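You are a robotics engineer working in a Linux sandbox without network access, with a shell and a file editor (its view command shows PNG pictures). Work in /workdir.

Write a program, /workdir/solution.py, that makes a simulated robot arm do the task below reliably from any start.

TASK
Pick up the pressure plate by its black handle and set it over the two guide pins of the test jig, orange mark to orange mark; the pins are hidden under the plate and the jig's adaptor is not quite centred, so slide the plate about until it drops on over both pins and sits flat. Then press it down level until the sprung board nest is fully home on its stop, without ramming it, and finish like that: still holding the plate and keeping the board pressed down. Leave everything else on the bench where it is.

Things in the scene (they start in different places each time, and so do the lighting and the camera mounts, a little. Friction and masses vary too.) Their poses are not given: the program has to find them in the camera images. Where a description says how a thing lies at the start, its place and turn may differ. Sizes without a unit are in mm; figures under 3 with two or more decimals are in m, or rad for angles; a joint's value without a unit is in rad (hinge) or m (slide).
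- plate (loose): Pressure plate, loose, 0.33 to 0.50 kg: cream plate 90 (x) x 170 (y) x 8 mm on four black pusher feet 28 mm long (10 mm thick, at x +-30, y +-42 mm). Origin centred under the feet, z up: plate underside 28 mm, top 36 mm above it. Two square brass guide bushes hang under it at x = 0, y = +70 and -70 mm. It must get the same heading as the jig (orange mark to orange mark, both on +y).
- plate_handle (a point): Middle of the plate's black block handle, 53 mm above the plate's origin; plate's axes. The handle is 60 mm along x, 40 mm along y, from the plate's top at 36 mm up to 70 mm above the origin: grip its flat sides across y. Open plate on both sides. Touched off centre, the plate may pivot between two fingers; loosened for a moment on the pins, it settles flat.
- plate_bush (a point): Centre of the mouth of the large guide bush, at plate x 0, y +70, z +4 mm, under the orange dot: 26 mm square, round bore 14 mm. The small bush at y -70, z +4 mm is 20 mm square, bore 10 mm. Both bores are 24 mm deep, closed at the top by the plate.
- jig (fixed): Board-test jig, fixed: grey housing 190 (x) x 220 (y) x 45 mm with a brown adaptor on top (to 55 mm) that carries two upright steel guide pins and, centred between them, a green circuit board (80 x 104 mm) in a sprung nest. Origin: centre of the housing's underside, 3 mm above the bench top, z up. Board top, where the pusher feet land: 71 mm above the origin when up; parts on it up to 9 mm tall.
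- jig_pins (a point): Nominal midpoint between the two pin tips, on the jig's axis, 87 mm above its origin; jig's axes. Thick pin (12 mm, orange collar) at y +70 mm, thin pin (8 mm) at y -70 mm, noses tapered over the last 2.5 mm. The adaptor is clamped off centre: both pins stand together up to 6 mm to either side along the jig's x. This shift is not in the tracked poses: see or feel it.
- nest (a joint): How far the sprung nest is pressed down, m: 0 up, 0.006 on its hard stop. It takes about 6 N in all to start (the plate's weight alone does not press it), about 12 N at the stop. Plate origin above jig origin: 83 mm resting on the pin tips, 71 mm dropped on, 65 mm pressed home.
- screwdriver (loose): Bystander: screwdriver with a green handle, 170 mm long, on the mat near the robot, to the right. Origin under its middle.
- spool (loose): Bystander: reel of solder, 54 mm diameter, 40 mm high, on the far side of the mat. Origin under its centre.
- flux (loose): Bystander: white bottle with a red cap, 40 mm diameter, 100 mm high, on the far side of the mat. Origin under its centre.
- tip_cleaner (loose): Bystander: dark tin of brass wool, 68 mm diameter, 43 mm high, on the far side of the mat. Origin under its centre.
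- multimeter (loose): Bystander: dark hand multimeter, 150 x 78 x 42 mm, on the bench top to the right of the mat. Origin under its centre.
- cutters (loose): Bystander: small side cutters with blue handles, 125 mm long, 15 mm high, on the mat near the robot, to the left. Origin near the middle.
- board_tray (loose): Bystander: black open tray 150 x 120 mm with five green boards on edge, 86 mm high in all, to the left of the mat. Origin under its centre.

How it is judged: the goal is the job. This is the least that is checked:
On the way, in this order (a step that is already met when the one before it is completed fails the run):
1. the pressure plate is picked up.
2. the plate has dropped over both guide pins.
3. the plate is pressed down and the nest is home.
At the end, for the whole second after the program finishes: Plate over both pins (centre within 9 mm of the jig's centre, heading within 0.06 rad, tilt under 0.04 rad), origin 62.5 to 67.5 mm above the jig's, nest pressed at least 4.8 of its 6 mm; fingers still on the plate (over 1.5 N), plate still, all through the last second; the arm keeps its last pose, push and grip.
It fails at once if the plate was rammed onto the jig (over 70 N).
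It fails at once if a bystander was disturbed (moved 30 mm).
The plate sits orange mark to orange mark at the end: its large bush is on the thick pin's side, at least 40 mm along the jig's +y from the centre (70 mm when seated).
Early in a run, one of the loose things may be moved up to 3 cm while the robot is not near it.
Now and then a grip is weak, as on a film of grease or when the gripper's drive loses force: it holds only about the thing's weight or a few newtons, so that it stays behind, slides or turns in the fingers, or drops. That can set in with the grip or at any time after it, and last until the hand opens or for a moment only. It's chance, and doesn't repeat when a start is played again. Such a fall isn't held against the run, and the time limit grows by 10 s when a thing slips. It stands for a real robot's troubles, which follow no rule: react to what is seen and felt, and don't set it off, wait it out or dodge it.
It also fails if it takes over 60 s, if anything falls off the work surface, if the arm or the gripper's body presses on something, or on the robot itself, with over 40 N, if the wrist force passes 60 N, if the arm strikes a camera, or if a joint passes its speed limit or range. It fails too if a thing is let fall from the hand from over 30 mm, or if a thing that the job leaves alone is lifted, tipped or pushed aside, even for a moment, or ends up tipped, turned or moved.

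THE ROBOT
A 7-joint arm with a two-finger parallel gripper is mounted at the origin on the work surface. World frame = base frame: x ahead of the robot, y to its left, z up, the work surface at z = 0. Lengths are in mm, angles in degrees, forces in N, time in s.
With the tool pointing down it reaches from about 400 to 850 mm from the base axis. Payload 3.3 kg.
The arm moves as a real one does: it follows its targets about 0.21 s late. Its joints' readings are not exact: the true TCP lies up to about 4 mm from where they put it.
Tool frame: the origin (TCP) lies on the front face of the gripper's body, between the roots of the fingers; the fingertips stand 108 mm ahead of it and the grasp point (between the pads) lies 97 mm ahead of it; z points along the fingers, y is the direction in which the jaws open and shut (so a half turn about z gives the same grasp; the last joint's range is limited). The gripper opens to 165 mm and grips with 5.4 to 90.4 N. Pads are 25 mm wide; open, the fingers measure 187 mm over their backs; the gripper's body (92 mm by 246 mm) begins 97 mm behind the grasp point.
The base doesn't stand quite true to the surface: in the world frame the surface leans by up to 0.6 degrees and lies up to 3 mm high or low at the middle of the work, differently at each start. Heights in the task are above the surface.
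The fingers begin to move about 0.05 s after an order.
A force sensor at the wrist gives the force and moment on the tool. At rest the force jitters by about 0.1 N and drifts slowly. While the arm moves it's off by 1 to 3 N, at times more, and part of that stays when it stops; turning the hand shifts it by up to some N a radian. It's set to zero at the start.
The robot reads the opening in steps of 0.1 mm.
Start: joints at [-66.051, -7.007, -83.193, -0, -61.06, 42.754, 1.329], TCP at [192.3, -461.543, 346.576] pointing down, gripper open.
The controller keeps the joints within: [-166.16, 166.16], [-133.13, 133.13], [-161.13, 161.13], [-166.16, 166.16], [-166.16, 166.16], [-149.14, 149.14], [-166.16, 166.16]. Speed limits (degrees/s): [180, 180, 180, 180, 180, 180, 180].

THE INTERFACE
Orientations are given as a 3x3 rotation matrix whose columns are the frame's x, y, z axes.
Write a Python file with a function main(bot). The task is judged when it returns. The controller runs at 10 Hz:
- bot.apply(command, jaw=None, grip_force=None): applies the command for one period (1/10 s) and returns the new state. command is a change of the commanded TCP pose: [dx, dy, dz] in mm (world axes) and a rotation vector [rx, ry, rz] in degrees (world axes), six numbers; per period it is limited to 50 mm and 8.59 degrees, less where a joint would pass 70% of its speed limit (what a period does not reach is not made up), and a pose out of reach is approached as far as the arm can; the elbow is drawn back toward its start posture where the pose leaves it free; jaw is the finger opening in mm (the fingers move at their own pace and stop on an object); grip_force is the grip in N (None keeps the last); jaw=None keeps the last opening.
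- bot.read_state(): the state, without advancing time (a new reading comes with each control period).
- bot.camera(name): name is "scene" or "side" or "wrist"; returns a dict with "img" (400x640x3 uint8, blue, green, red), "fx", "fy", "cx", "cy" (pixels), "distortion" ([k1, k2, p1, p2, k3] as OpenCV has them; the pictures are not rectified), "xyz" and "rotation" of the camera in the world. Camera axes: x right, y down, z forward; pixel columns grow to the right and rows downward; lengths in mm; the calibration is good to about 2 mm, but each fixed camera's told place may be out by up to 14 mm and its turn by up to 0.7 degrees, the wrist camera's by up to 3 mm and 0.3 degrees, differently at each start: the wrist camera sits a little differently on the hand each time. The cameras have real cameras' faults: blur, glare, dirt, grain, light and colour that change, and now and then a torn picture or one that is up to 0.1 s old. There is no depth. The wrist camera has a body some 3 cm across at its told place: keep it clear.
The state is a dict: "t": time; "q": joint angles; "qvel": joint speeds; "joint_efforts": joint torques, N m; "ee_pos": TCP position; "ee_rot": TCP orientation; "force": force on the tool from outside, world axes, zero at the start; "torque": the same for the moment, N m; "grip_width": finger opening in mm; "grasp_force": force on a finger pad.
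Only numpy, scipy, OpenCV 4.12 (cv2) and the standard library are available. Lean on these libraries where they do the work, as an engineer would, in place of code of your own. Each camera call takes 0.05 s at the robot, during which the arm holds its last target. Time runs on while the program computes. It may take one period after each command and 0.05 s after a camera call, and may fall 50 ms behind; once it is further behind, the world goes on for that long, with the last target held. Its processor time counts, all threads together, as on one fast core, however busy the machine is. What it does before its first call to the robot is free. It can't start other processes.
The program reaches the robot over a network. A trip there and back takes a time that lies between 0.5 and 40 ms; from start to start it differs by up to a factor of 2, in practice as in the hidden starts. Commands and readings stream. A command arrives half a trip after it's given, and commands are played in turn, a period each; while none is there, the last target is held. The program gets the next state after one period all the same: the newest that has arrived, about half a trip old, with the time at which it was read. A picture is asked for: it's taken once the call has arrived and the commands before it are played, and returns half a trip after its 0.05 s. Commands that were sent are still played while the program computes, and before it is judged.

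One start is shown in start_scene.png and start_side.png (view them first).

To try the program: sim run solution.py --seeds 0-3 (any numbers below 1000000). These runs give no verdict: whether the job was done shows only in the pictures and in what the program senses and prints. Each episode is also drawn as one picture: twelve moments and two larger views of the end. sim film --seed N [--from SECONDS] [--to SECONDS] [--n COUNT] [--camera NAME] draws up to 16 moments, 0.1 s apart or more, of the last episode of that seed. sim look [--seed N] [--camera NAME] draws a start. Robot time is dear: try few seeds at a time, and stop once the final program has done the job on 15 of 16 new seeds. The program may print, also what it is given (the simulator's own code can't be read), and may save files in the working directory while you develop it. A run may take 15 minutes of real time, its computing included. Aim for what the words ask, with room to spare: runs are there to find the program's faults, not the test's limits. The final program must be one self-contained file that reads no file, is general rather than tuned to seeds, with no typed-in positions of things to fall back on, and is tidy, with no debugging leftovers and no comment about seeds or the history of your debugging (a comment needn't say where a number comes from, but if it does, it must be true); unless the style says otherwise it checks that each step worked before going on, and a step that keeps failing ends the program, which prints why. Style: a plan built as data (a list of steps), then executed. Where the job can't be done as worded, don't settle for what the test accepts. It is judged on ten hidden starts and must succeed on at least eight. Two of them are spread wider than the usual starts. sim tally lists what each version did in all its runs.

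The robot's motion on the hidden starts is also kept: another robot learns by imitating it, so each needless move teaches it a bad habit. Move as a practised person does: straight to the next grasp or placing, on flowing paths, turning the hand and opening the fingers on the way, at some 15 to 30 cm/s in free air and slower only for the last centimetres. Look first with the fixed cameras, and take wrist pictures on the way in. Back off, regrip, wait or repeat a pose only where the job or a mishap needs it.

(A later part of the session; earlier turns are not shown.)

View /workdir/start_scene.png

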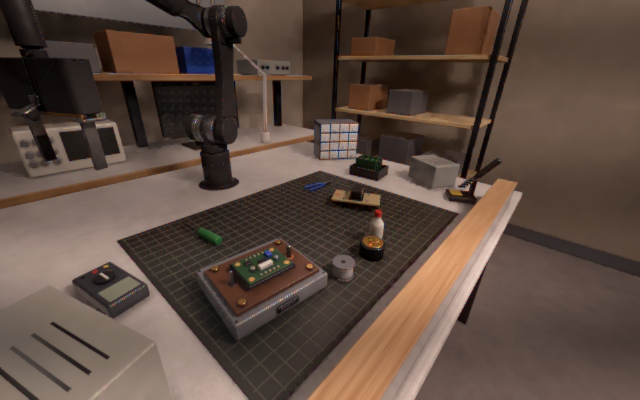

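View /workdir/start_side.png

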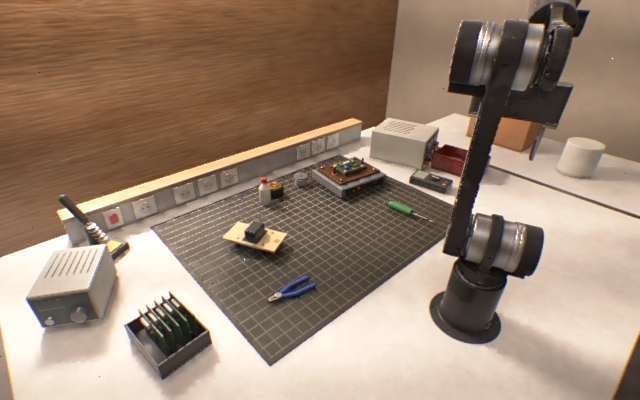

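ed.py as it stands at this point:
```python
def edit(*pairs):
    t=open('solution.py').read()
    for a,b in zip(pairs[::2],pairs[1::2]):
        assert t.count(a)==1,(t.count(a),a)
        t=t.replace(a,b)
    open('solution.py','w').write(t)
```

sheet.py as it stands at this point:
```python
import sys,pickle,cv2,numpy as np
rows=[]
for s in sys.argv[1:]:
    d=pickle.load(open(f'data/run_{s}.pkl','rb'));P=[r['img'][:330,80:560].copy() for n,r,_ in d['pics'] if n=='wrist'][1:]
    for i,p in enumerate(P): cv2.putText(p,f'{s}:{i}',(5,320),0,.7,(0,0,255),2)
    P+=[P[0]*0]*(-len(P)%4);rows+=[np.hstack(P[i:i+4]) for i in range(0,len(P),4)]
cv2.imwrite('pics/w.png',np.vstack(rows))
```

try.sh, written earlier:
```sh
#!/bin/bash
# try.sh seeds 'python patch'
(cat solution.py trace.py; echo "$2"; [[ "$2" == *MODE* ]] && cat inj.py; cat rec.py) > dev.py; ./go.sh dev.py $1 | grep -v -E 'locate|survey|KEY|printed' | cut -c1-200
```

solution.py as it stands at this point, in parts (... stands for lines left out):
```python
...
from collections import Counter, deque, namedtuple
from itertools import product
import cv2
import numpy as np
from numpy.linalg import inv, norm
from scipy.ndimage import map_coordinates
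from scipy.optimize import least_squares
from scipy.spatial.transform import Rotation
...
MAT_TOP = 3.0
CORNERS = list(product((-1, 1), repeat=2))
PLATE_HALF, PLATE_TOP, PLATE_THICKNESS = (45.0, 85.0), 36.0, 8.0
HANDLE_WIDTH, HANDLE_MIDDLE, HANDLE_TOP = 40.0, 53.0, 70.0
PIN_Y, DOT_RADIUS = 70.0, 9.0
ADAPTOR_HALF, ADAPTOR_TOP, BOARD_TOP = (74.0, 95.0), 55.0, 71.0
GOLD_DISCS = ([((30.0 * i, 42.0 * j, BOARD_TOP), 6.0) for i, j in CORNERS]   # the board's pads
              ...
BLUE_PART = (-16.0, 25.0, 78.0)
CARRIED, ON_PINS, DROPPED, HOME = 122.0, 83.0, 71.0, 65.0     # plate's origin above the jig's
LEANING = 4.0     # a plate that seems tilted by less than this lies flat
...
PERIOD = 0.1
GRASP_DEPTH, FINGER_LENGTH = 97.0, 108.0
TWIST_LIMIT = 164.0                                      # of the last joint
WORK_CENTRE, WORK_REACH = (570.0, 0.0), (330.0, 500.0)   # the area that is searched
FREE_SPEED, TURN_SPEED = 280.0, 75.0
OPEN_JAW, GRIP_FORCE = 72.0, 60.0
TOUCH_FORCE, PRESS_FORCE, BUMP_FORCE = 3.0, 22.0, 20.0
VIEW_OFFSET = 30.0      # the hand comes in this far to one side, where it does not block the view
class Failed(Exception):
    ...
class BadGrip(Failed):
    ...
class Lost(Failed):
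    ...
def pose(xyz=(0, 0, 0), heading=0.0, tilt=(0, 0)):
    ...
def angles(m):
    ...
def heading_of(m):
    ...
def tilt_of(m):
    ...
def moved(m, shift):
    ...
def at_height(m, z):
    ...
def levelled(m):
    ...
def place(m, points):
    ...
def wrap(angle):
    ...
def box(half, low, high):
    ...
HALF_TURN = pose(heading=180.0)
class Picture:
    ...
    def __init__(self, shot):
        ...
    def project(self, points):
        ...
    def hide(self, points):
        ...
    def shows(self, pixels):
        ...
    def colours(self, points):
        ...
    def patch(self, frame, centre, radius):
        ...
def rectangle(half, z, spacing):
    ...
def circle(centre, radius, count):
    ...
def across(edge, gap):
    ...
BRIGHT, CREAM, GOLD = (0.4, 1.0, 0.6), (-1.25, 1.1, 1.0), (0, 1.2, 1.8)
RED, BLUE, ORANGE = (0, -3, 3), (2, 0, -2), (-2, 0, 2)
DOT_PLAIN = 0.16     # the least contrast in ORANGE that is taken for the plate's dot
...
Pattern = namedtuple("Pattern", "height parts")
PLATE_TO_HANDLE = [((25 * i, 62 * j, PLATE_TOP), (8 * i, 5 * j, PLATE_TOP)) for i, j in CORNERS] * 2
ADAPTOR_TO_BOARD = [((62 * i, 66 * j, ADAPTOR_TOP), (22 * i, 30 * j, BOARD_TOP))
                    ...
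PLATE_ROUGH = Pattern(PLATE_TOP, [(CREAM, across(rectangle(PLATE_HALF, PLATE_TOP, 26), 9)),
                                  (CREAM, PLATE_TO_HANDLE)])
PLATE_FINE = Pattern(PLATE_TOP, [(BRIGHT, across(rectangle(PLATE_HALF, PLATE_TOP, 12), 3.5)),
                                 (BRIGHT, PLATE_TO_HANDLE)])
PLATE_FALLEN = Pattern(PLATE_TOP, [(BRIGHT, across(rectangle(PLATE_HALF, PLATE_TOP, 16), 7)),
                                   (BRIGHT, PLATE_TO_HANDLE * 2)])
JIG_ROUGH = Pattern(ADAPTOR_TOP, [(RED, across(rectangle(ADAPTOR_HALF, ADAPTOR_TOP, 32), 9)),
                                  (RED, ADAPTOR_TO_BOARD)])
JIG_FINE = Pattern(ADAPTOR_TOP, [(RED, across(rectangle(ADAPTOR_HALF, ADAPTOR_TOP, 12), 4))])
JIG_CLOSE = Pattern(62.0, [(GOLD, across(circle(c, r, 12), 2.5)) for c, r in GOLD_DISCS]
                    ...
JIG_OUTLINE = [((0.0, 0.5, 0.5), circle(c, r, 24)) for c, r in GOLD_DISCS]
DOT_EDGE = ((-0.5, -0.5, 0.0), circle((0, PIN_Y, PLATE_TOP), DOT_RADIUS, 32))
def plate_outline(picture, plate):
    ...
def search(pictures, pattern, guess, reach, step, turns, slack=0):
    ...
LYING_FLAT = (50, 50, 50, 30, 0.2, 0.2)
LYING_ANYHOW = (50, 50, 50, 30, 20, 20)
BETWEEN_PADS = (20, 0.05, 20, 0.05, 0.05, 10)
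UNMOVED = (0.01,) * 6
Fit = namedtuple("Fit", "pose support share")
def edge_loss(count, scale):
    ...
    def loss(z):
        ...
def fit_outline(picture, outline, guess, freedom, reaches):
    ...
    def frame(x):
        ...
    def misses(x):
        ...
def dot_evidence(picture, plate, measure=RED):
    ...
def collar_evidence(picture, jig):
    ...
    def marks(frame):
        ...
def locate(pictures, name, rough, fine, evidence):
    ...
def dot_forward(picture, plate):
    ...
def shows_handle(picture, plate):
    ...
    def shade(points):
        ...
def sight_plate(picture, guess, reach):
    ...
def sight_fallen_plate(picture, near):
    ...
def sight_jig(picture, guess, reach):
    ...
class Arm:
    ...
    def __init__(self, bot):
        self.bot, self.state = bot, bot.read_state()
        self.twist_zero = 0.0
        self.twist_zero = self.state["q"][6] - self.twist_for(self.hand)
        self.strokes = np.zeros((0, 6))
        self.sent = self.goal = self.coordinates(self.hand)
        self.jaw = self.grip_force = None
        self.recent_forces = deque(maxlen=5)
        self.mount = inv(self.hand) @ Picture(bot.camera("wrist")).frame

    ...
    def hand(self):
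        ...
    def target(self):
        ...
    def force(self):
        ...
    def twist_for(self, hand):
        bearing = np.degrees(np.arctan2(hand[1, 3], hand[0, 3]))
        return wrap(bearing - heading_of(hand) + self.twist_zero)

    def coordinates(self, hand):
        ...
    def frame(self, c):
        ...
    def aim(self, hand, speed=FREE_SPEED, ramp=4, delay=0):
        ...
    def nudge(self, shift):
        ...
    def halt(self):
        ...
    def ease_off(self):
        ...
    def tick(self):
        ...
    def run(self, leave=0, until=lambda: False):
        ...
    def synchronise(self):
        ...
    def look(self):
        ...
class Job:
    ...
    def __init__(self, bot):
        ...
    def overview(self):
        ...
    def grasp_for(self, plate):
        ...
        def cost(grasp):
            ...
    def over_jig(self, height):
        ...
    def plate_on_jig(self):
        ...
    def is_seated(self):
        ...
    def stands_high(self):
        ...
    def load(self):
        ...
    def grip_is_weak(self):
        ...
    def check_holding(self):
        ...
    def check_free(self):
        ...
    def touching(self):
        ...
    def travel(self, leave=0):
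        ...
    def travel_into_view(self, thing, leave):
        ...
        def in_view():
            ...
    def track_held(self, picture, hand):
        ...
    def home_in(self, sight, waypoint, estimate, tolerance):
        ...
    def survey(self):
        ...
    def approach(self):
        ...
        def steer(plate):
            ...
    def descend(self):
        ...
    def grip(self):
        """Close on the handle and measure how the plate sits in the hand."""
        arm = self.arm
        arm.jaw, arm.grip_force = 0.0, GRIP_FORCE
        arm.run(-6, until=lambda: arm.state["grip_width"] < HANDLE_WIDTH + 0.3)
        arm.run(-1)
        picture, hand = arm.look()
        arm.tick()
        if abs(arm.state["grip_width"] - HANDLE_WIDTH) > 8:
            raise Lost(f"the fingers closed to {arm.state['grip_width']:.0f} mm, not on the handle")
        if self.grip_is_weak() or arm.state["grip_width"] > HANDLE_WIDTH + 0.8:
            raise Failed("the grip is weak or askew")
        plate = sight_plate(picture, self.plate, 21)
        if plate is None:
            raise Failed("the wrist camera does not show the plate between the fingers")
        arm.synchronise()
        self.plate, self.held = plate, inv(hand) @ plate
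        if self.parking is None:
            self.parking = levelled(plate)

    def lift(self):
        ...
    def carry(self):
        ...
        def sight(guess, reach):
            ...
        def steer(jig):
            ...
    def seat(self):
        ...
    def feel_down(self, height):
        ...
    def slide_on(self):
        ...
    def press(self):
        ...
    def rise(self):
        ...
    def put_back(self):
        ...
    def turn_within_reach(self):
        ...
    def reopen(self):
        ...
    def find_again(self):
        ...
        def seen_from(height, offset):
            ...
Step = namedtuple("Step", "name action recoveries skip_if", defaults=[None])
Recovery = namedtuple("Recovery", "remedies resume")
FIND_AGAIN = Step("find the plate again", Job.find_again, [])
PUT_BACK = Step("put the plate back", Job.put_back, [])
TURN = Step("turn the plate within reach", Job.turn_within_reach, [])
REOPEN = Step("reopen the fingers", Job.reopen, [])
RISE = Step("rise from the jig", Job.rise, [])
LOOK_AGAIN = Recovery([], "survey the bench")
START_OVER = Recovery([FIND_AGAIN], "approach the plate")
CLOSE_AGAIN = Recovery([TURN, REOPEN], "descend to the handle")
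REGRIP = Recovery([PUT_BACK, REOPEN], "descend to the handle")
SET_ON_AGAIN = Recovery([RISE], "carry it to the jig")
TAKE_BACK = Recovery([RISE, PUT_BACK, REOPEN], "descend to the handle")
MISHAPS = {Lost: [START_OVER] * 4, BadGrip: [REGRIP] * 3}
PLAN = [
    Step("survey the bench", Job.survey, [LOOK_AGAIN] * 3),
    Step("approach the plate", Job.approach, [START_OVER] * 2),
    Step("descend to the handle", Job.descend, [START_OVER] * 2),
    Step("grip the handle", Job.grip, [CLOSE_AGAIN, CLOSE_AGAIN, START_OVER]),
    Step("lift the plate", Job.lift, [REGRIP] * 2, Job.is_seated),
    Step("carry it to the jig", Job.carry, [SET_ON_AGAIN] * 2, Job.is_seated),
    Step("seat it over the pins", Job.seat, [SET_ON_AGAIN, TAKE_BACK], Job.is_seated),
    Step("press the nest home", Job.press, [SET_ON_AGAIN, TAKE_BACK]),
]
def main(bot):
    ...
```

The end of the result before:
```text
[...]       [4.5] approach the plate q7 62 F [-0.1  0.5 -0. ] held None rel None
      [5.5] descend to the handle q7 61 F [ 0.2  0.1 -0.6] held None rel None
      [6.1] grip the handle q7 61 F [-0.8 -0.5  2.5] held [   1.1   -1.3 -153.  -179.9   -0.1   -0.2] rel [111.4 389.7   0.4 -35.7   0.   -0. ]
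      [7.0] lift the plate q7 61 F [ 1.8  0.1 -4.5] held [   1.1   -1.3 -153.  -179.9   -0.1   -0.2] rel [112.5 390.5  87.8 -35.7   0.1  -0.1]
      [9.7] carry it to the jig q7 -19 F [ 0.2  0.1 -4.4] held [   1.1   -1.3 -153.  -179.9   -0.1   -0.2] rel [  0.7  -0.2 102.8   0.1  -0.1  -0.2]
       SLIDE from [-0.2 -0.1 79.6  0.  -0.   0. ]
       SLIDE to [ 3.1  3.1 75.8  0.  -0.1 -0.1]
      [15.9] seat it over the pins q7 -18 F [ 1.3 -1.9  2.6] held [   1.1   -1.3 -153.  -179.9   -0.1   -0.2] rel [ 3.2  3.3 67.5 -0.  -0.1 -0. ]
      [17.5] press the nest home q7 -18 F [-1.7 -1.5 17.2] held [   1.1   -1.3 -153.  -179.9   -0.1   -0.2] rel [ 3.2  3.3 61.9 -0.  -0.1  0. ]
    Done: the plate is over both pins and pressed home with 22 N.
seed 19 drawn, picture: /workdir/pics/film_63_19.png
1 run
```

```bash
cd /workdir; python3 - <<'E'
from ed import edit
edit("        self.plate, self.held = plate, inv(hand) @ plate\n","        self.plate, self.held, self.free_force = plate, inv(hand) @ plate, np.zeros(3)\n")
E
sim run solution.py --seeds 2000-2007 | grep -v printed
```

```text
seed 2000: ran (15.09 s, 0.05 s of it while the program computed)
  peaks (forces smoothed over 0.04 s; joint_speed as a share of its limit): {'wrist_N': 18.49, 'joint_speed': 0.24}
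    Done: the plate is over both pins and pressed home with 22 N.
seed 2001: ran (14.82 s, 0.05 s of it while the program computed)
  peaks (forces smoothed over 0.04 s; joint_speed as a share of its limit): {'wrist_N': 17.03, 'joint_speed': 0.35}
    Done: the plate is over both pins and pressed home with 21 N.
seed 2002: ran (34.12 s, 0.46 s of it while the program computed)
  peaks (forces smoothed over 0.04 s; joint_speed as a share of its limit): {'wrist_N': 16.88, 'joint_speed': 0.43}
    14.5 s, grip the handle: the fingers closed to 4 mm, not on the handle
    22.8 s, grip the handle: the grip is weak or askew
    Done: the plate is over both pins and pressed home with 21 N.
seed 2003: ran (16.49 s, 0.05 s of it while the program computed)
  peaks (forces smoothed over 0.04 s; joint_speed as a share of its limit): {'wrist_N': 19.28, 'joint_speed': 0.15}
    Done: the plate is over both pins and pressed home with 21 N.
seed 2004: ran (14.44 s, 0.06 s of it while the program computed)
  peaks (forces smoothed over 0.04 s; joint_speed as a share of its limit): {'wrist_N': 16.29, 'joint_speed': 0.36}
    Done: the plate is over both pins and pressed home with 21 N.
seed 2005: ran (12.77 s, 0.06 s of it while the program computed)
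  peaks (forces smoothed over 0.04 s; joint_speed as a share of its limit): {'wrist_N': 17.77, 'joint_speed': 0.17}
    Done: the plate is over both pins and pressed home with 21 N.
seed 2006: ran (12.66 s, 0.05 s of it while the program computed)
  peaks (forces smoothed over 0.04 s; joint_speed as a share of its limit): {'wrist_N': 17.43, 'joint_speed': 0.17}
    Done: the plate is over both pins and pressed home with 21 N.
seed 2007: ran (20.62 s, 0.06 s of it while the program computed)
  peaks (forces smoothed over 0.04 s; joint_speed as a share of its limit): {'wrist_N': 20.16, 'joint_speed': 0.34}
    5.9 s, lift the plate: the plate slips in the fingers
    Done: the plate is over both pins and pressed home with 23 N.
seed 2000 drawn, picture: /workdir/pics/film_71_2000.png
seed 2001 drawn, picture: /workdir/pics/film_71_2001.png
seed 2002 drawn, picture: /workdir/pics/film_71_2002.png
seed 2003 drawn, picture: /workdir/pics/film_71_2003.png
seed 2004 drawn, picture: /workdir/pics/film_71_2004.png
seed 2005 drawn, picture: /workdir/pics/film_71_2005.png
seed 2006 drawn, picture: /workdir/pics/film_71_2006.png
seed 2007 drawn, picture: /workdir/pics/film_71_2007.png
8 run
```

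```bash
cd /workdir; cp pics/film_71_2002.png /tmp/f2002.png; cp pics/film_71_2007.png /tmp/f2007.png; ./try.sh 2002 "" ; grep locate o.txt; python3 sheet.py 2002
```

View /tmp/f2002.png

View /workdir/pics/w.png

```text
seed 2002: ran (32.77 s, 0.47 s of it while the program computed)
  peaks (forces smoothed over 0.04 s; joint_speed as a share of its limit): {'wrist_N': 16.32, 'joint_speed': 0.43}
          sight_plate [ 510.4  179.6    7.4 -157.4    0.     0. ] ['131:0.94', 'dot 0.98']
          sight_plate [ 494.9  194.4    5.9 -157.3    0.    -0. ] ['133:0.96', 'dot 0.65']
          sight_plate [ 494.8  195.3    4.7 -157.1    0.    -0. ] ['73:1.00', 'dot 0.00']
      [9.1] approach the plate q7 -155 F [ 0.7 -0.1 -0.2] held None rel None
      [13.9] descend to the handle q7 160 F [0.8 0.2 0.8] held None rel None
      [14.5] grip the handle q7 164 F [0.8 0.5 6. ] held None rel None
    14.5 s, grip the handle: the fingers closed to 4 mm, not on the handle
          sight_fallen_plate [453.1 177.3   5.4 165.2   0.   -0. ] ['177:1.00', '19:0.12', '103:0.62', '100:0.61', '176:1.00', '102:0.63', '106:0.68', '65:0.47', '75:0.49', '101:0.56', '49:0.34', '71:
          sight_plate [452.3 178.7   3.9 165.5   0.   -0. ] ['97:1.00', 'dot 0.00']
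          sight_plate [451.6 178.1   5.3 165.3   0.   -0. ] ['106:0.98', 'dot 0.00']
      [21.2] approach the plate q7 -143 F [ 0.7  0.2 -1. ] held None rel None
      [22.2] descend to the handle q7 -143 F [-0.2  0.  -0.7] held None rel None
          sight_plate [452.3 177.3   4.3 164.9  -0.    0. ] ['97:0.77', 'dot 1.29']
      [22.8] grip the handle q7 -143 F [-0.5 -0.3  4.8] held [   1.7   -0.7 -150.8  179.6   -0.1   -0.2] rel [-269.3  377.8    1.3  178.4   -0.     0. ]
      [23.7] lift the plate q7 -143 F [ 0.9  0.9 -3.4] held [   1.7   -0.7 -150.8  179.6   -0.1   -0.2] rel [-268.9  378.    88.9  178.5    0.     0. ]
          sight_jig [ 629.8 -248.1    2.7  -12.3    0.     0. ] ['73:0.58', '79:0.63', '98:0.78', '102:0.81', '109:0.97']
          sight_jig [ 630.7 -247.3    5.3  -12.     0.     0. ] ['103:0.82', '101:0.80', '48:1.00']
      [27.2] carry it to the jig q7 -9 F [ 0.1 -0.7 -3.7] held [   1.7   -0.7 -150.8  179.6   -0.1   -0.2] rel [ -1.6  -1.1 101.1  -0.3   0.    0.1]
      [29.7] seat it over the pins q7 -9 F [-1.   0.3  2.9] held [   1.7   -0.7 -150.8  179.6   -0.1   -0.2] rel [ 0.5  0.3 69.2  0.   0.  -0.1]
      [31.4] press the nest home q7 -9 F [-2.4  1.  16.2] held [   1.7   -0.7 -150.8  179.6   -0.1   -0.2] rel [ 0.7  0.3 63.3  0.   0.  -0.1]
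    Done: the plate is over both pins and pressed home with 20 N.
seed 2002 drawn, picture: /workdir/pics/film_72_2002.png
1 run
          locate [ 625.4 -253.1    3.   -13.6    0.     0. ] []
          locate [ 519.8  172.9    3.  -158.4    0.     0. ] []
```

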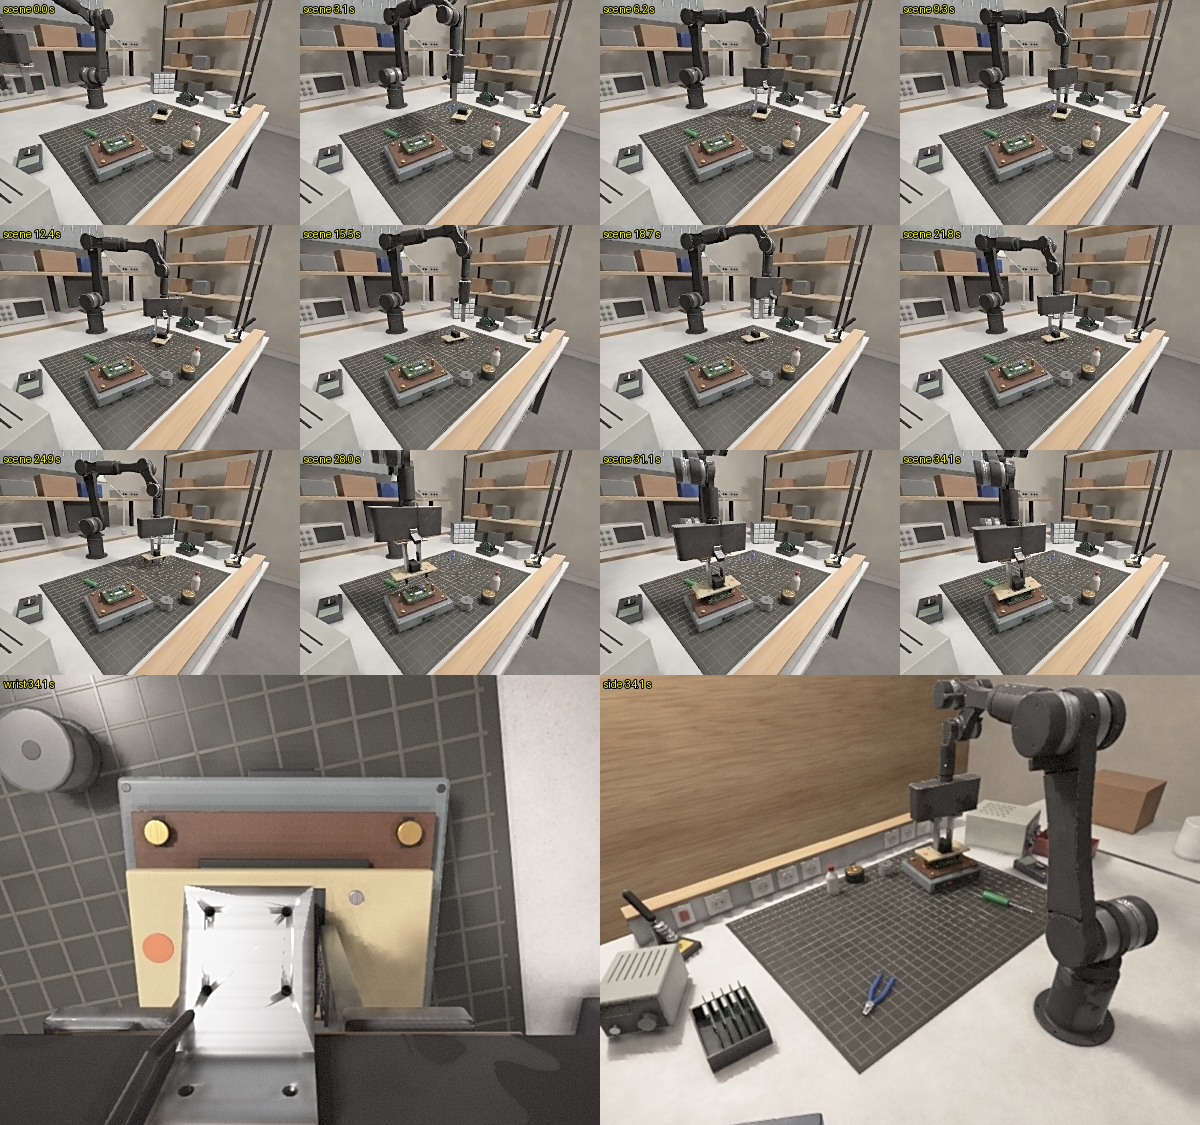

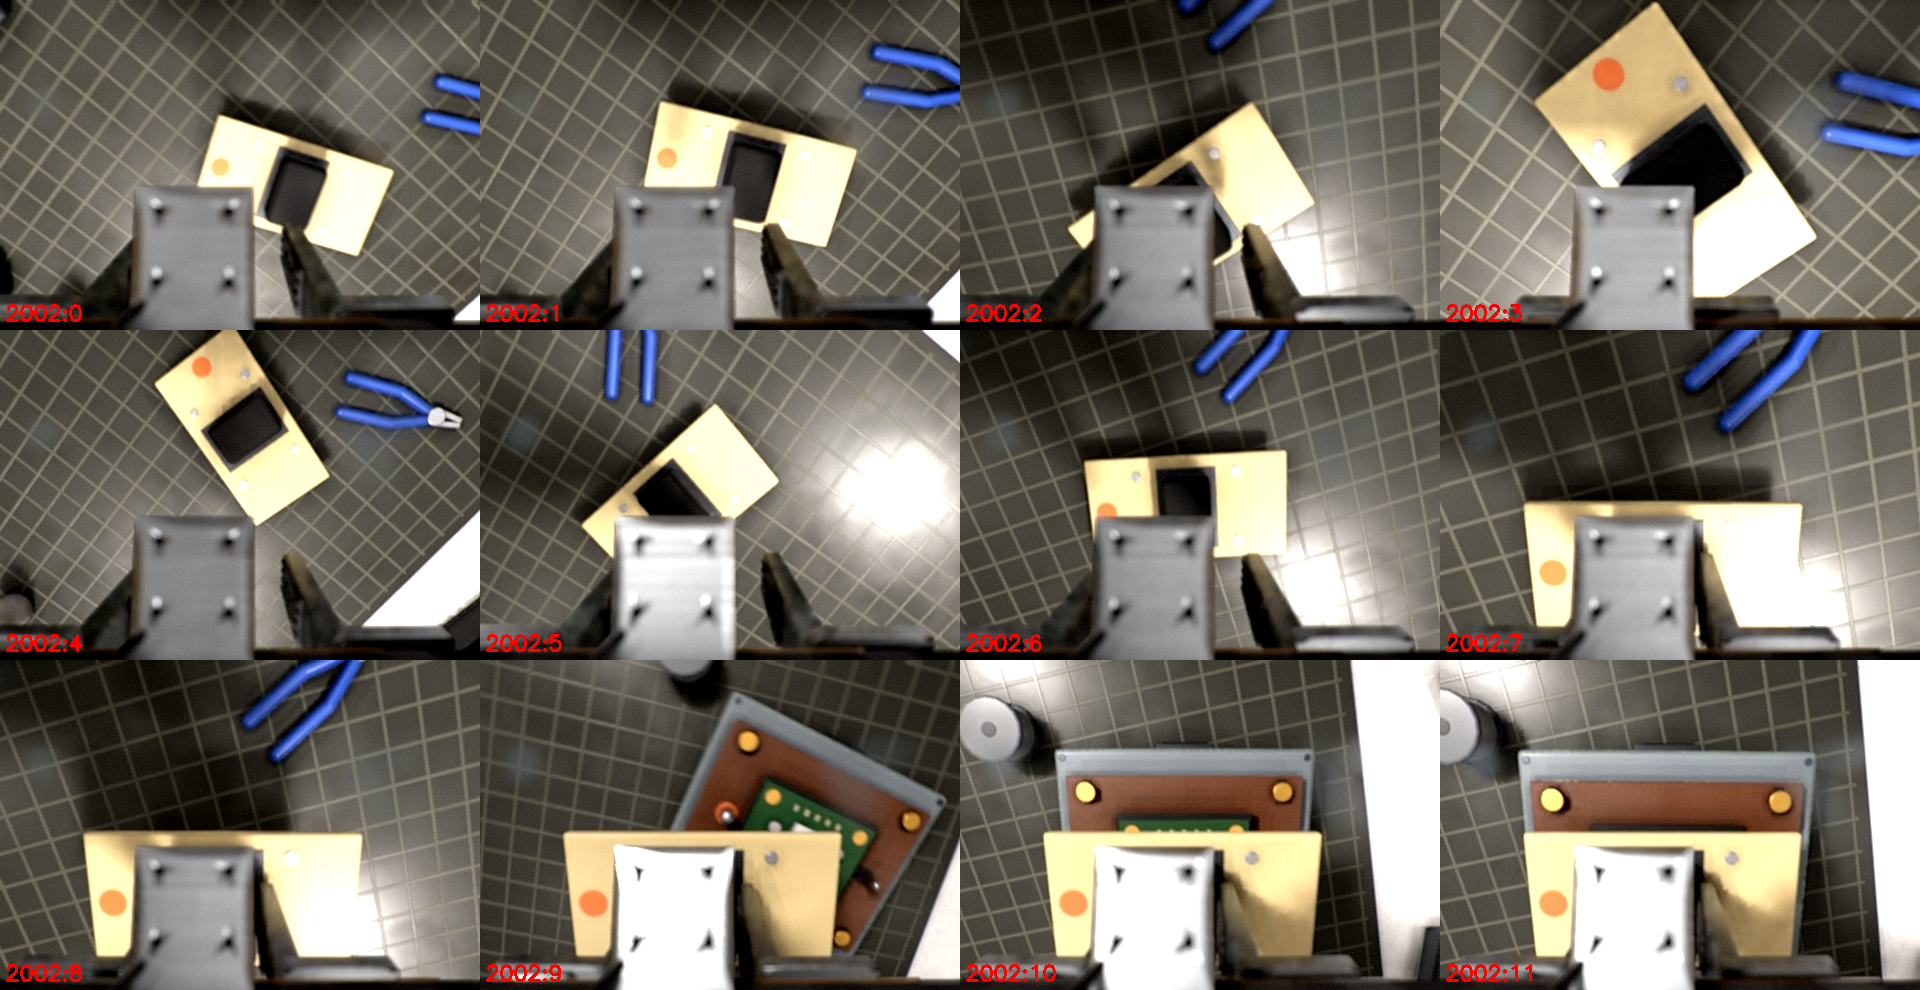

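```bash
cd /workdir; python3 - <<'E'
from ed import edit
edit('''        bearing = np.degrees(np.arctan2(hand[1, 3], hand[0, 3]))
        return wrap(bearing - heading_of(hand) + self.twist_zero)
''','''        """The last joint's angle for a pose; if out of range, beyond the limit that the hand is near."""
        bearing = np.degrees(np.arctan2(hand[1, 3], hand[0, 3]))
        twist, now = wrap(bearing - heading_of(hand) + self.twist_zero), self.goal[3]
        return now + wrap(twist - now) if min(abs(twist), abs(now) + 30) > TWIST_LIMIT else twist
''',
'''        self.twist_zero = 0.0
''','''        self.twist_zero, self.goal = 0.0, np.zeros(6)
''')
E
./try.sh 2002 "" | grep -v sight_
```

View /tmp/f2007.png

```text
seed 2002: ran (18.09 s, 0.05 s of it while the program computed)
  peaks (forces smoothed over 0.04 s; joint_speed as a share of its limit): {'wrist_N': 18.22, 'joint_speed': 0.51}
      [4.7] approach the plate q7 164 F [ 0.   0.4 -0.1] held None rel None
      [5.7] descend to the handle q7 164 F [-0.5 -0.1 -0.6] held None rel None
      [6.6] grip the handle q7 164 F [-1.8  0.9  5.6] held None rel None
    6.6 s, grip the handle: the grip is weak or askew
      [8.1] descend to the handle q7 145 F [0.5 0.4 0. ] held None rel None
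      [8.7] grip the handle q7 145 F [ 0.   0.  -3.9] held [   2.2   -0.4 -148.8 -179.9   -0.1   -0.3] rel [-231.1  405.5    1.6 -109.    -0.     0. ]
      [9.5] lift the plate q7 145 F [ 0.3 -0.3 -2.7] held [   2.2   -0.4 -148.8 -179.9   -0.1   -0.3] rel [-229.4  406.7   89.9 -109.     0.1   -0.2]
      [12.1] carry it to the jig q7 -9 F [-0.6 -0.  -3.8] held [   2.2   -0.4 -148.8 -179.9   -0.1   -0.3] rel [ -0.6  -1.4 101.9   0.3   0.1   0.2]
      [14.7] seat it over the pins q7 -8 F [-1.6 -2.   2.4] held [   2.2   -0.4 -148.8 -179.9   -0.1   -0.3] rel [ 0.2  0.5 70.  -0.   0.   0.1]
      [16.8] press the nest home q7 -8 F [-4.8 -1.8 17.6] held [   2.2   -0.4 -148.8 -179.9   -0.1   -0.3] rel [ 0.3  0.4 63.7 -0.   0.   0. ]
    Done: the plate is over both pins and pressed home with 21 N.
seed 2002 drawn, picture: /workdir/pics/film_73_2002.png
1 run
```

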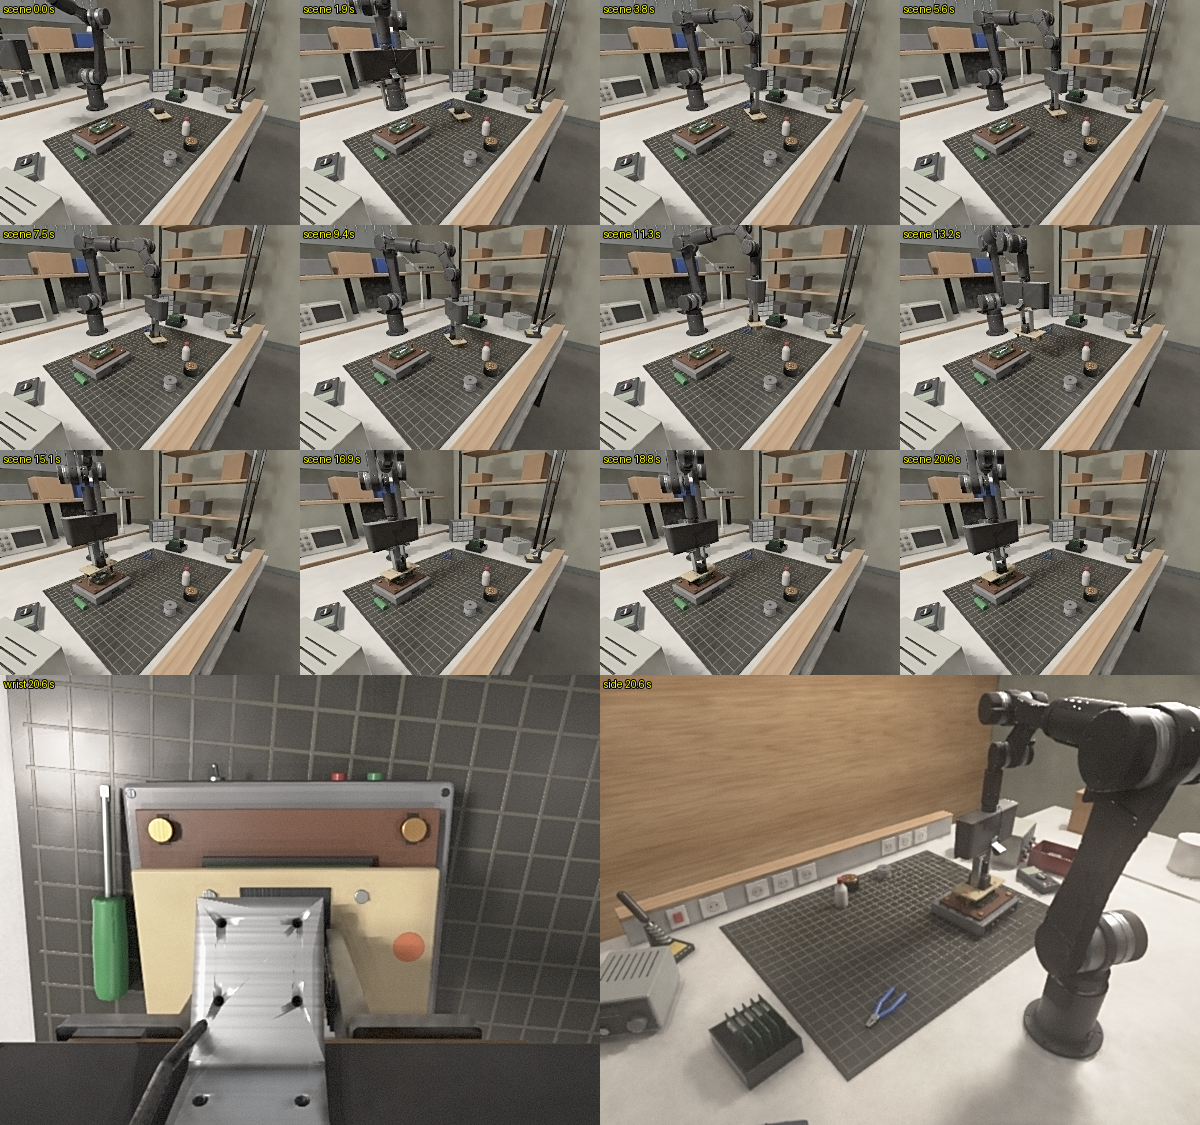

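```bash
cd /workdir; sim run solution.py --seeds 3000-3007 > f1.txt; grep -v -E "printed|drawn" f1.txt
```

```text
seed 3000: ran (15.03 s, 0.05 s of it while the program computed)
  peaks (forces smoothed over 0.04 s; joint_speed as a share of its limit): {'wrist_N': 16.94, 'joint_speed': 0.33}
    Done: the plate is over both pins and pressed home with 21 N.
seed 3001: ran (12.98 s, 0.07 s of it while the program computed)
  peaks (forces smoothed over 0.04 s; joint_speed as a share of its limit): {'wrist_N': 16.73, 'joint_speed': 0.28}
    Done: the plate is over both pins and pressed home with 21 N.
seed 3002: ran (13.32 s, 0.06 s of it while the program computed)
  peaks (forces smoothed over 0.04 s; joint_speed as a share of its limit): {'wrist_N': 19.05, 'joint_speed': 0.26}
    Done: the plate is over both pins and pressed home with 22 N.
seed 3003: ran (14.02 s, 0.06 s of it while the program computed)
  peaks (forces smoothed over 0.04 s; joint_speed as a share of its limit): {'wrist_N': 18.04, 'joint_speed': 0.27}
    Done: the plate is over both pins and pressed home with 23 N.
seed 3004: ran (13.3 s, 0.05 s of it while the program computed)
  peaks (forces smoothed over 0.04 s; joint_speed as a share of its limit): {'wrist_N': 17.98, 'joint_speed': 0.16}
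    Done: the plate is over both pins and pressed home with 21 N.
seed 3005: ran (18.29 s, 0.06 s of it while the program computed)
  peaks (forces smoothed over 0.04 s; joint_speed as a share of its limit): {'wrist_N': 17.15, 'joint_speed': 0.49}
    6.2 s, grip the handle: the grip is weak or askew
    Done: the plate is over both pins and pressed home with 21 N.
seed 3006: ran (14.14 s, 0.06 s of it while the program computed)
  peaks (forces smoothed over 0.04 s; joint_speed as a share of its limit): {'wrist_N': 17.21, 'joint_speed': 0.26}
    Done: the plate is over both pins and pressed home with 21 N.
seed 3007: ran (15.66 s, 0.07 s of it while the program computed)
  peaks (forces smoothed over 0.04 s; joint_speed as a share of its limit): {'wrist_N': 20.15, 'joint_speed': 0.17}
    Done: the plate is over both pins and pressed home with 22 N.
8 run
```

```bash
cd /workdir; mkdir -p keep; cp pics/film_*_300?.png keep/; sim run solution.py --seeds 3008-3015 > f2.txt; grep -v -E "printed|drawn" f2.txt; cp pics/film_*_30??.png keep/; python3 - <<'E'
import cv2,glob,numpy as np
F=sorted(glob.glob('keep/*.png'),key=lambda f:f[-8:]);print(len(F))
T=[]
for f in F:
    im=cv2.resize(cv2.imread(f)[675:],None,fx=.53,fy=.53,interpolation=cv2.INTER_AREA);cv2.putText(im,f[-8:-4],(5,35),0,.8,(0,0,255),2);T.append(im)
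T+=[T[0]*0]*(-len(T)%3)
cv2.imwrite('pics/ends.png',np.vstack([np.hstack(T[i:i+3]) for i in range(0,len(T),3)]))
cv2.imwrite('pics/se.png',np.vstack([np.hstack([np.hstack([cv2.imread(f)[90:225,20:260],cv2.imread(f)[540:675,920:1160]]) for f in F[i:i+4]]) for i in range(0,16,4)]))
E
cp keep/*3005.png /tmp/f3005.png
```

View /workdir/pics/ends.png

View /workdir/pics/se.png

View /tmp/f3005.png

```text
seed 3008: ran (12.91 s, 0.05 s of it while the program computed)
  peaks (forces smoothed over 0.04 s; joint_speed as a share of its limit): {'wrist_N': 19.65, 'joint_speed': 0.19}
    Done: the plate is over both pins and pressed home with 22 N.
seed 3009: ran (14.18 s)
  peaks (forces smoothed over 0.04 s; joint_speed as a share of its limit): {'wrist_N': 17.56, 'joint_speed': 0.36}
    Done: the plate is over both pins and pressed home with 21 N.
seed 3010: ran (13.47 s, 0.06 s of it while the program computed)
  peaks (forces smoothed over 0.04 s; joint_speed as a share of its limit): {'wrist_N': 16.42, 'joint_speed': 0.34}
    Done: the plate is over both pins and pressed home with 20 N.
seed 3011: ran (13.64 s, 0.06 s of it while the program computed)
  peaks (forces smoothed over 0.04 s; joint_speed as a share of its limit): {'wrist_N': 17.31, 'joint_speed': 0.15}
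    Done: the plate is over both pins and pressed home with 21 N.
seed 3012: ran (13.82 s, 0.05 s of it while the program computed)
  peaks (forces smoothed over 0.04 s; joint_speed as a share of its limit): {'wrist_N': 17.05, 'joint_speed': 0.36}
    Done: the plate is over both pins and pressed home with 21 N.
seed 3013: ran (15.04 s)
  peaks (forces smoothed over 0.04 s; joint_speed as a share of its limit): {'wrist_N': 16.92, 'joint_speed': 0.49}
    Done: the plate is over both pins and pressed home with 21 N.
seed 3014: ran (14.58 s)
  peaks (forces smoothed over 0.04 s; joint_speed as a share of its limit): {'wrist_N': 16.79, 'joint_speed': 0.33}
    Done: the plate is over both pins and pressed home with 20 N.
seed 3015: ran (13.91 s)
  peaks (forces smoothed over 0.04 s; joint_speed as a share of its limit): {'wrist_N': 17.74, 'joint_speed': 0.32}
    Done: the plate is over both pins and pressed home with 21 N.
8 run
16
```

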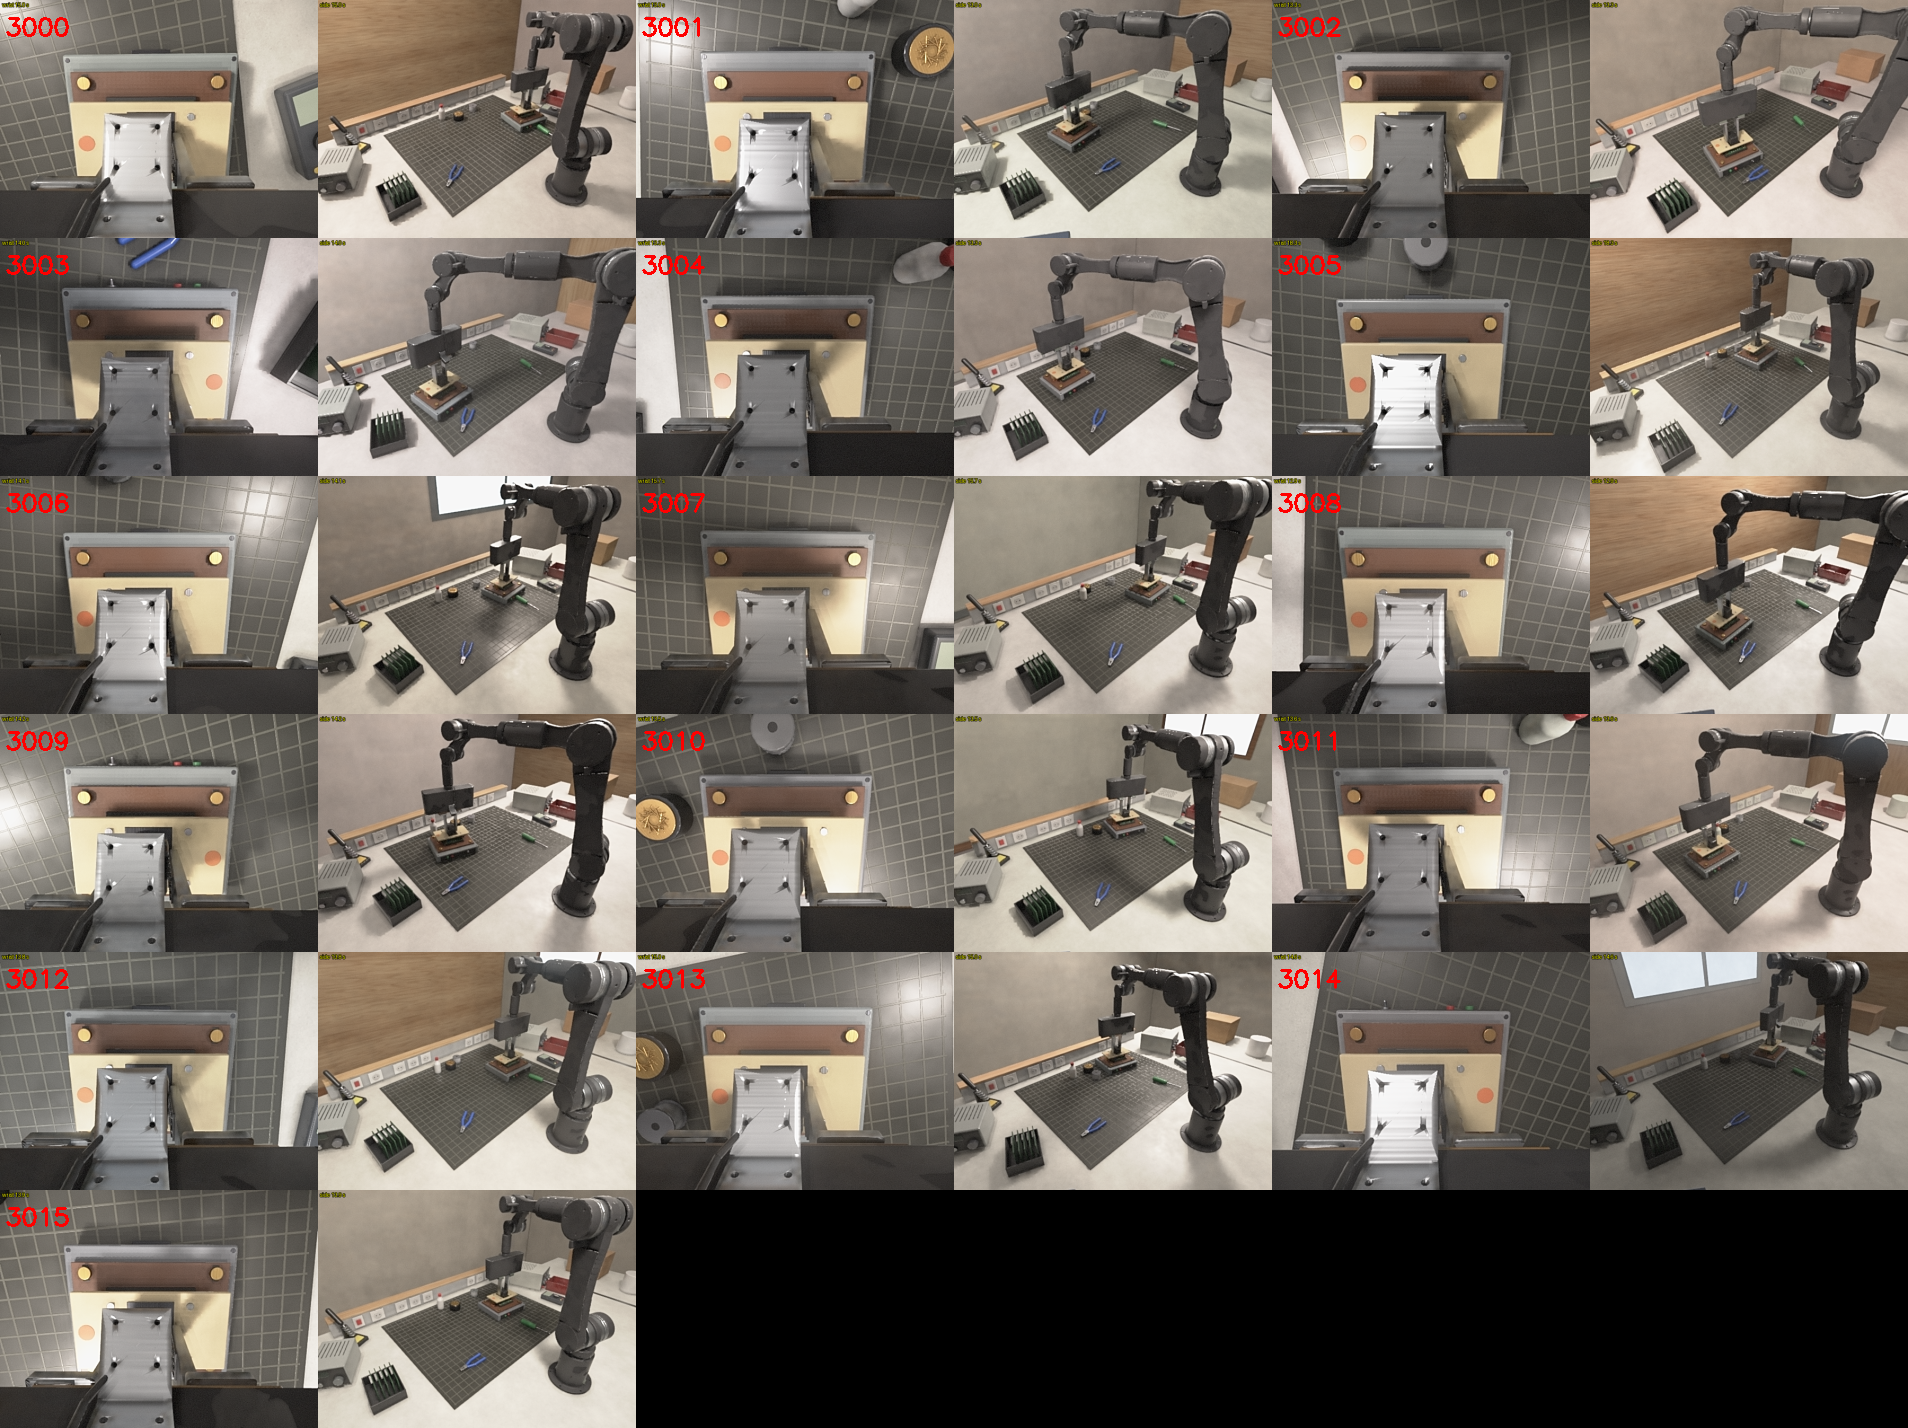

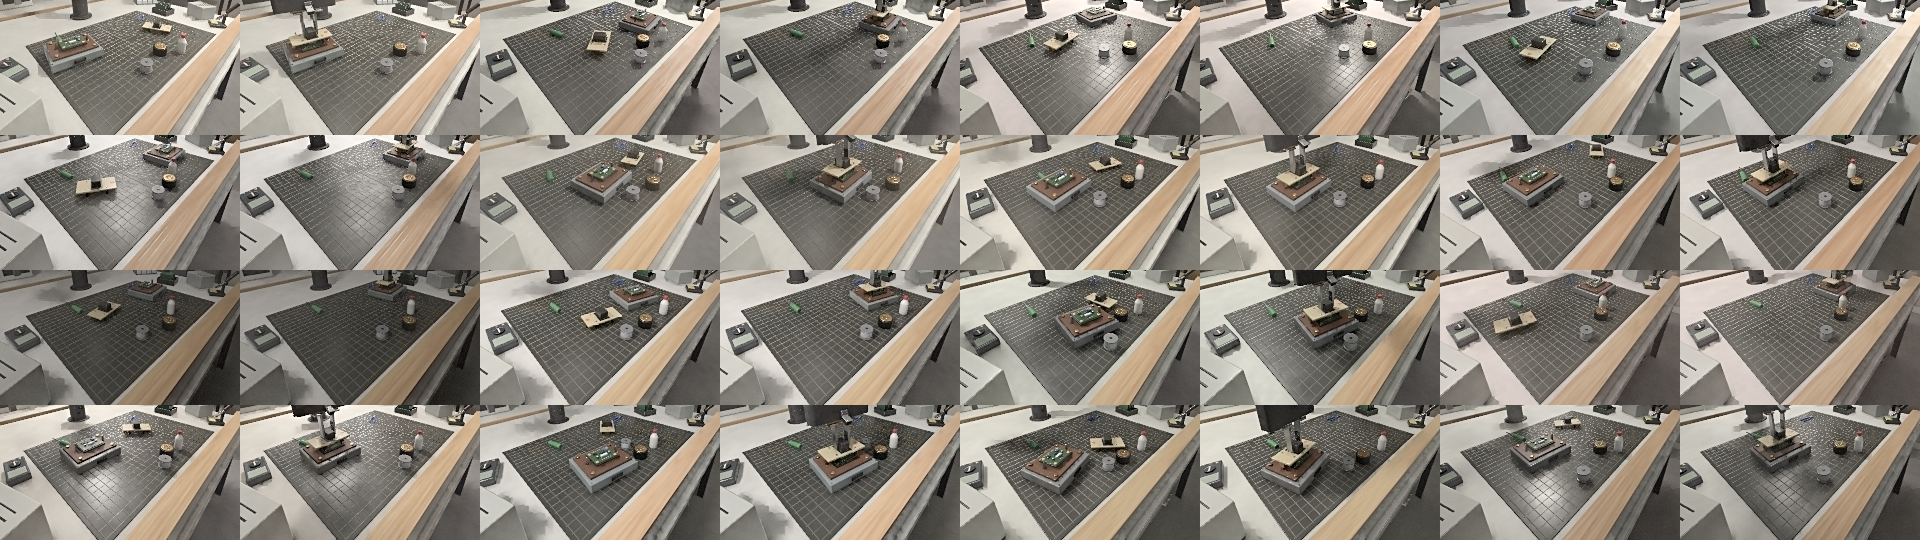

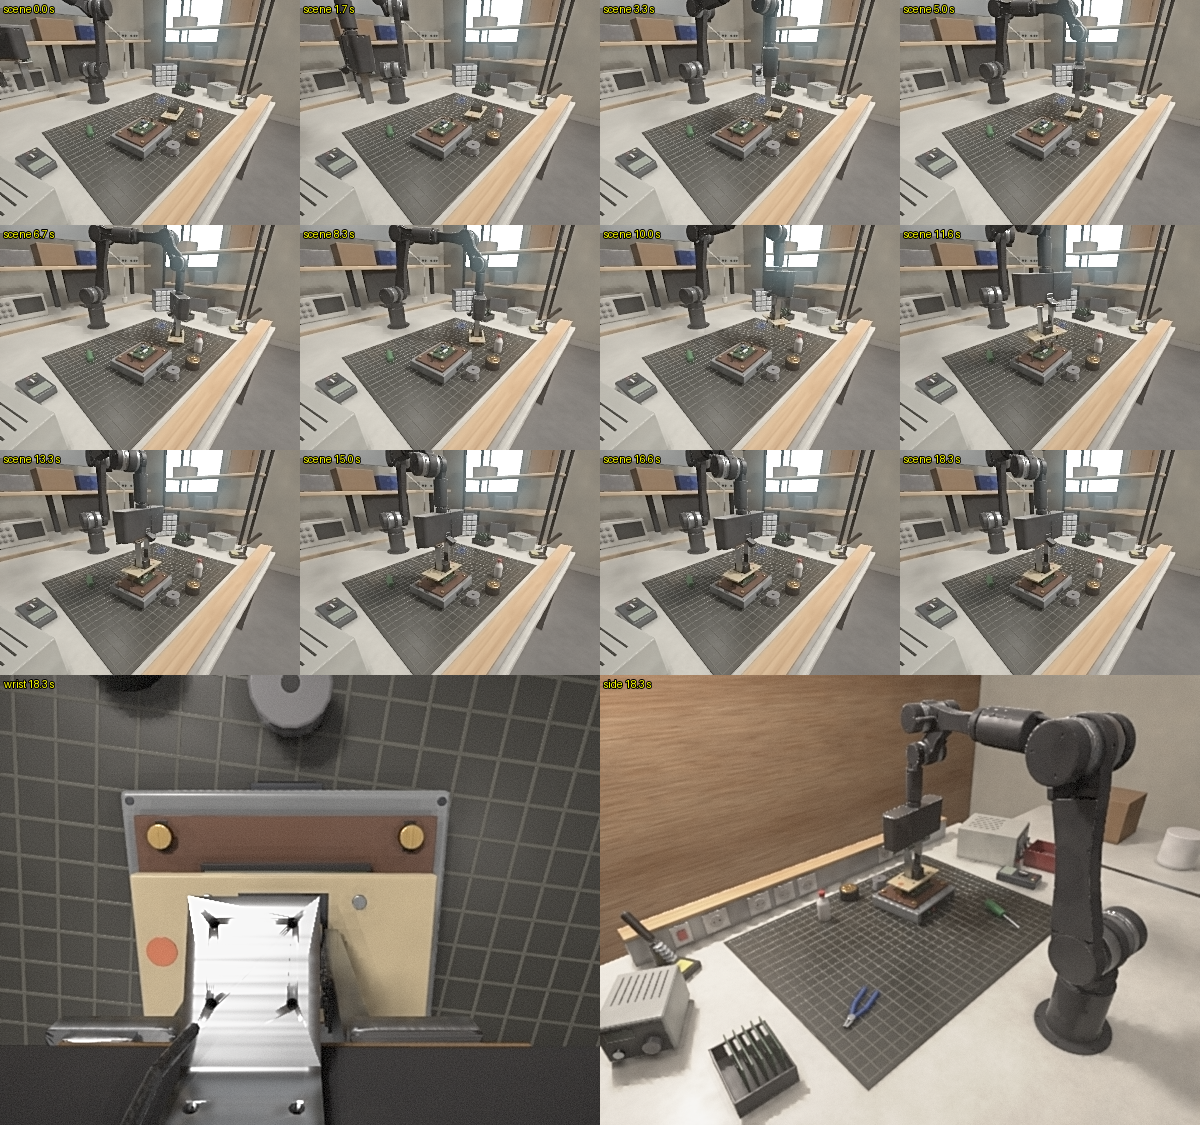

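```bash
cd /workdir; grep -n -i -E "seed|dbg|debug|pickle|open\(|^import|^from" solution.py; python3 -m py_compile solution.py && echo compiles; sim tally | tail -5
```

```text
7:from collections import Counter, deque, namedtuple
8:from itertools import product
10:import cv2
11:import numpy as np
12:from numpy.linalg import inv, norm
13:from scipy.ndimage import map_coordinates
14:from scipy.optimize import least_squares
15:from scipy.spatial.transform import Rotation
833:    def reopen(self):
compiles
version 21, dev.py: 1 runs, on seeds 19; peak wrist force 17 N, highest fall 0 mm, largest shift of a thing to be left alone 0 mm
version 22, solution.py: 8 runs, on seeds 2000-2007; peak wrist force 20 N, highest fall 0 mm, largest shift of a thing to be left alone 0 mm
version 23, dev.py: 1 runs, on seeds 2002; peak wrist force 16 N, highest fall 0 mm, largest shift of a thing to be left alone 0 mm
version 24, dev.py: 1 runs, on seeds 2002; peak wrist force 18 N, highest fall 0 mm, largest shift of a thing to be left alone 0 mm
version 25, solution.py as it stands: 16 runs, on seeds 3000-3015; peak wrist force 20 N, highest fall 0 mm, largest shift of a thing to be left alone 0 mm
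```

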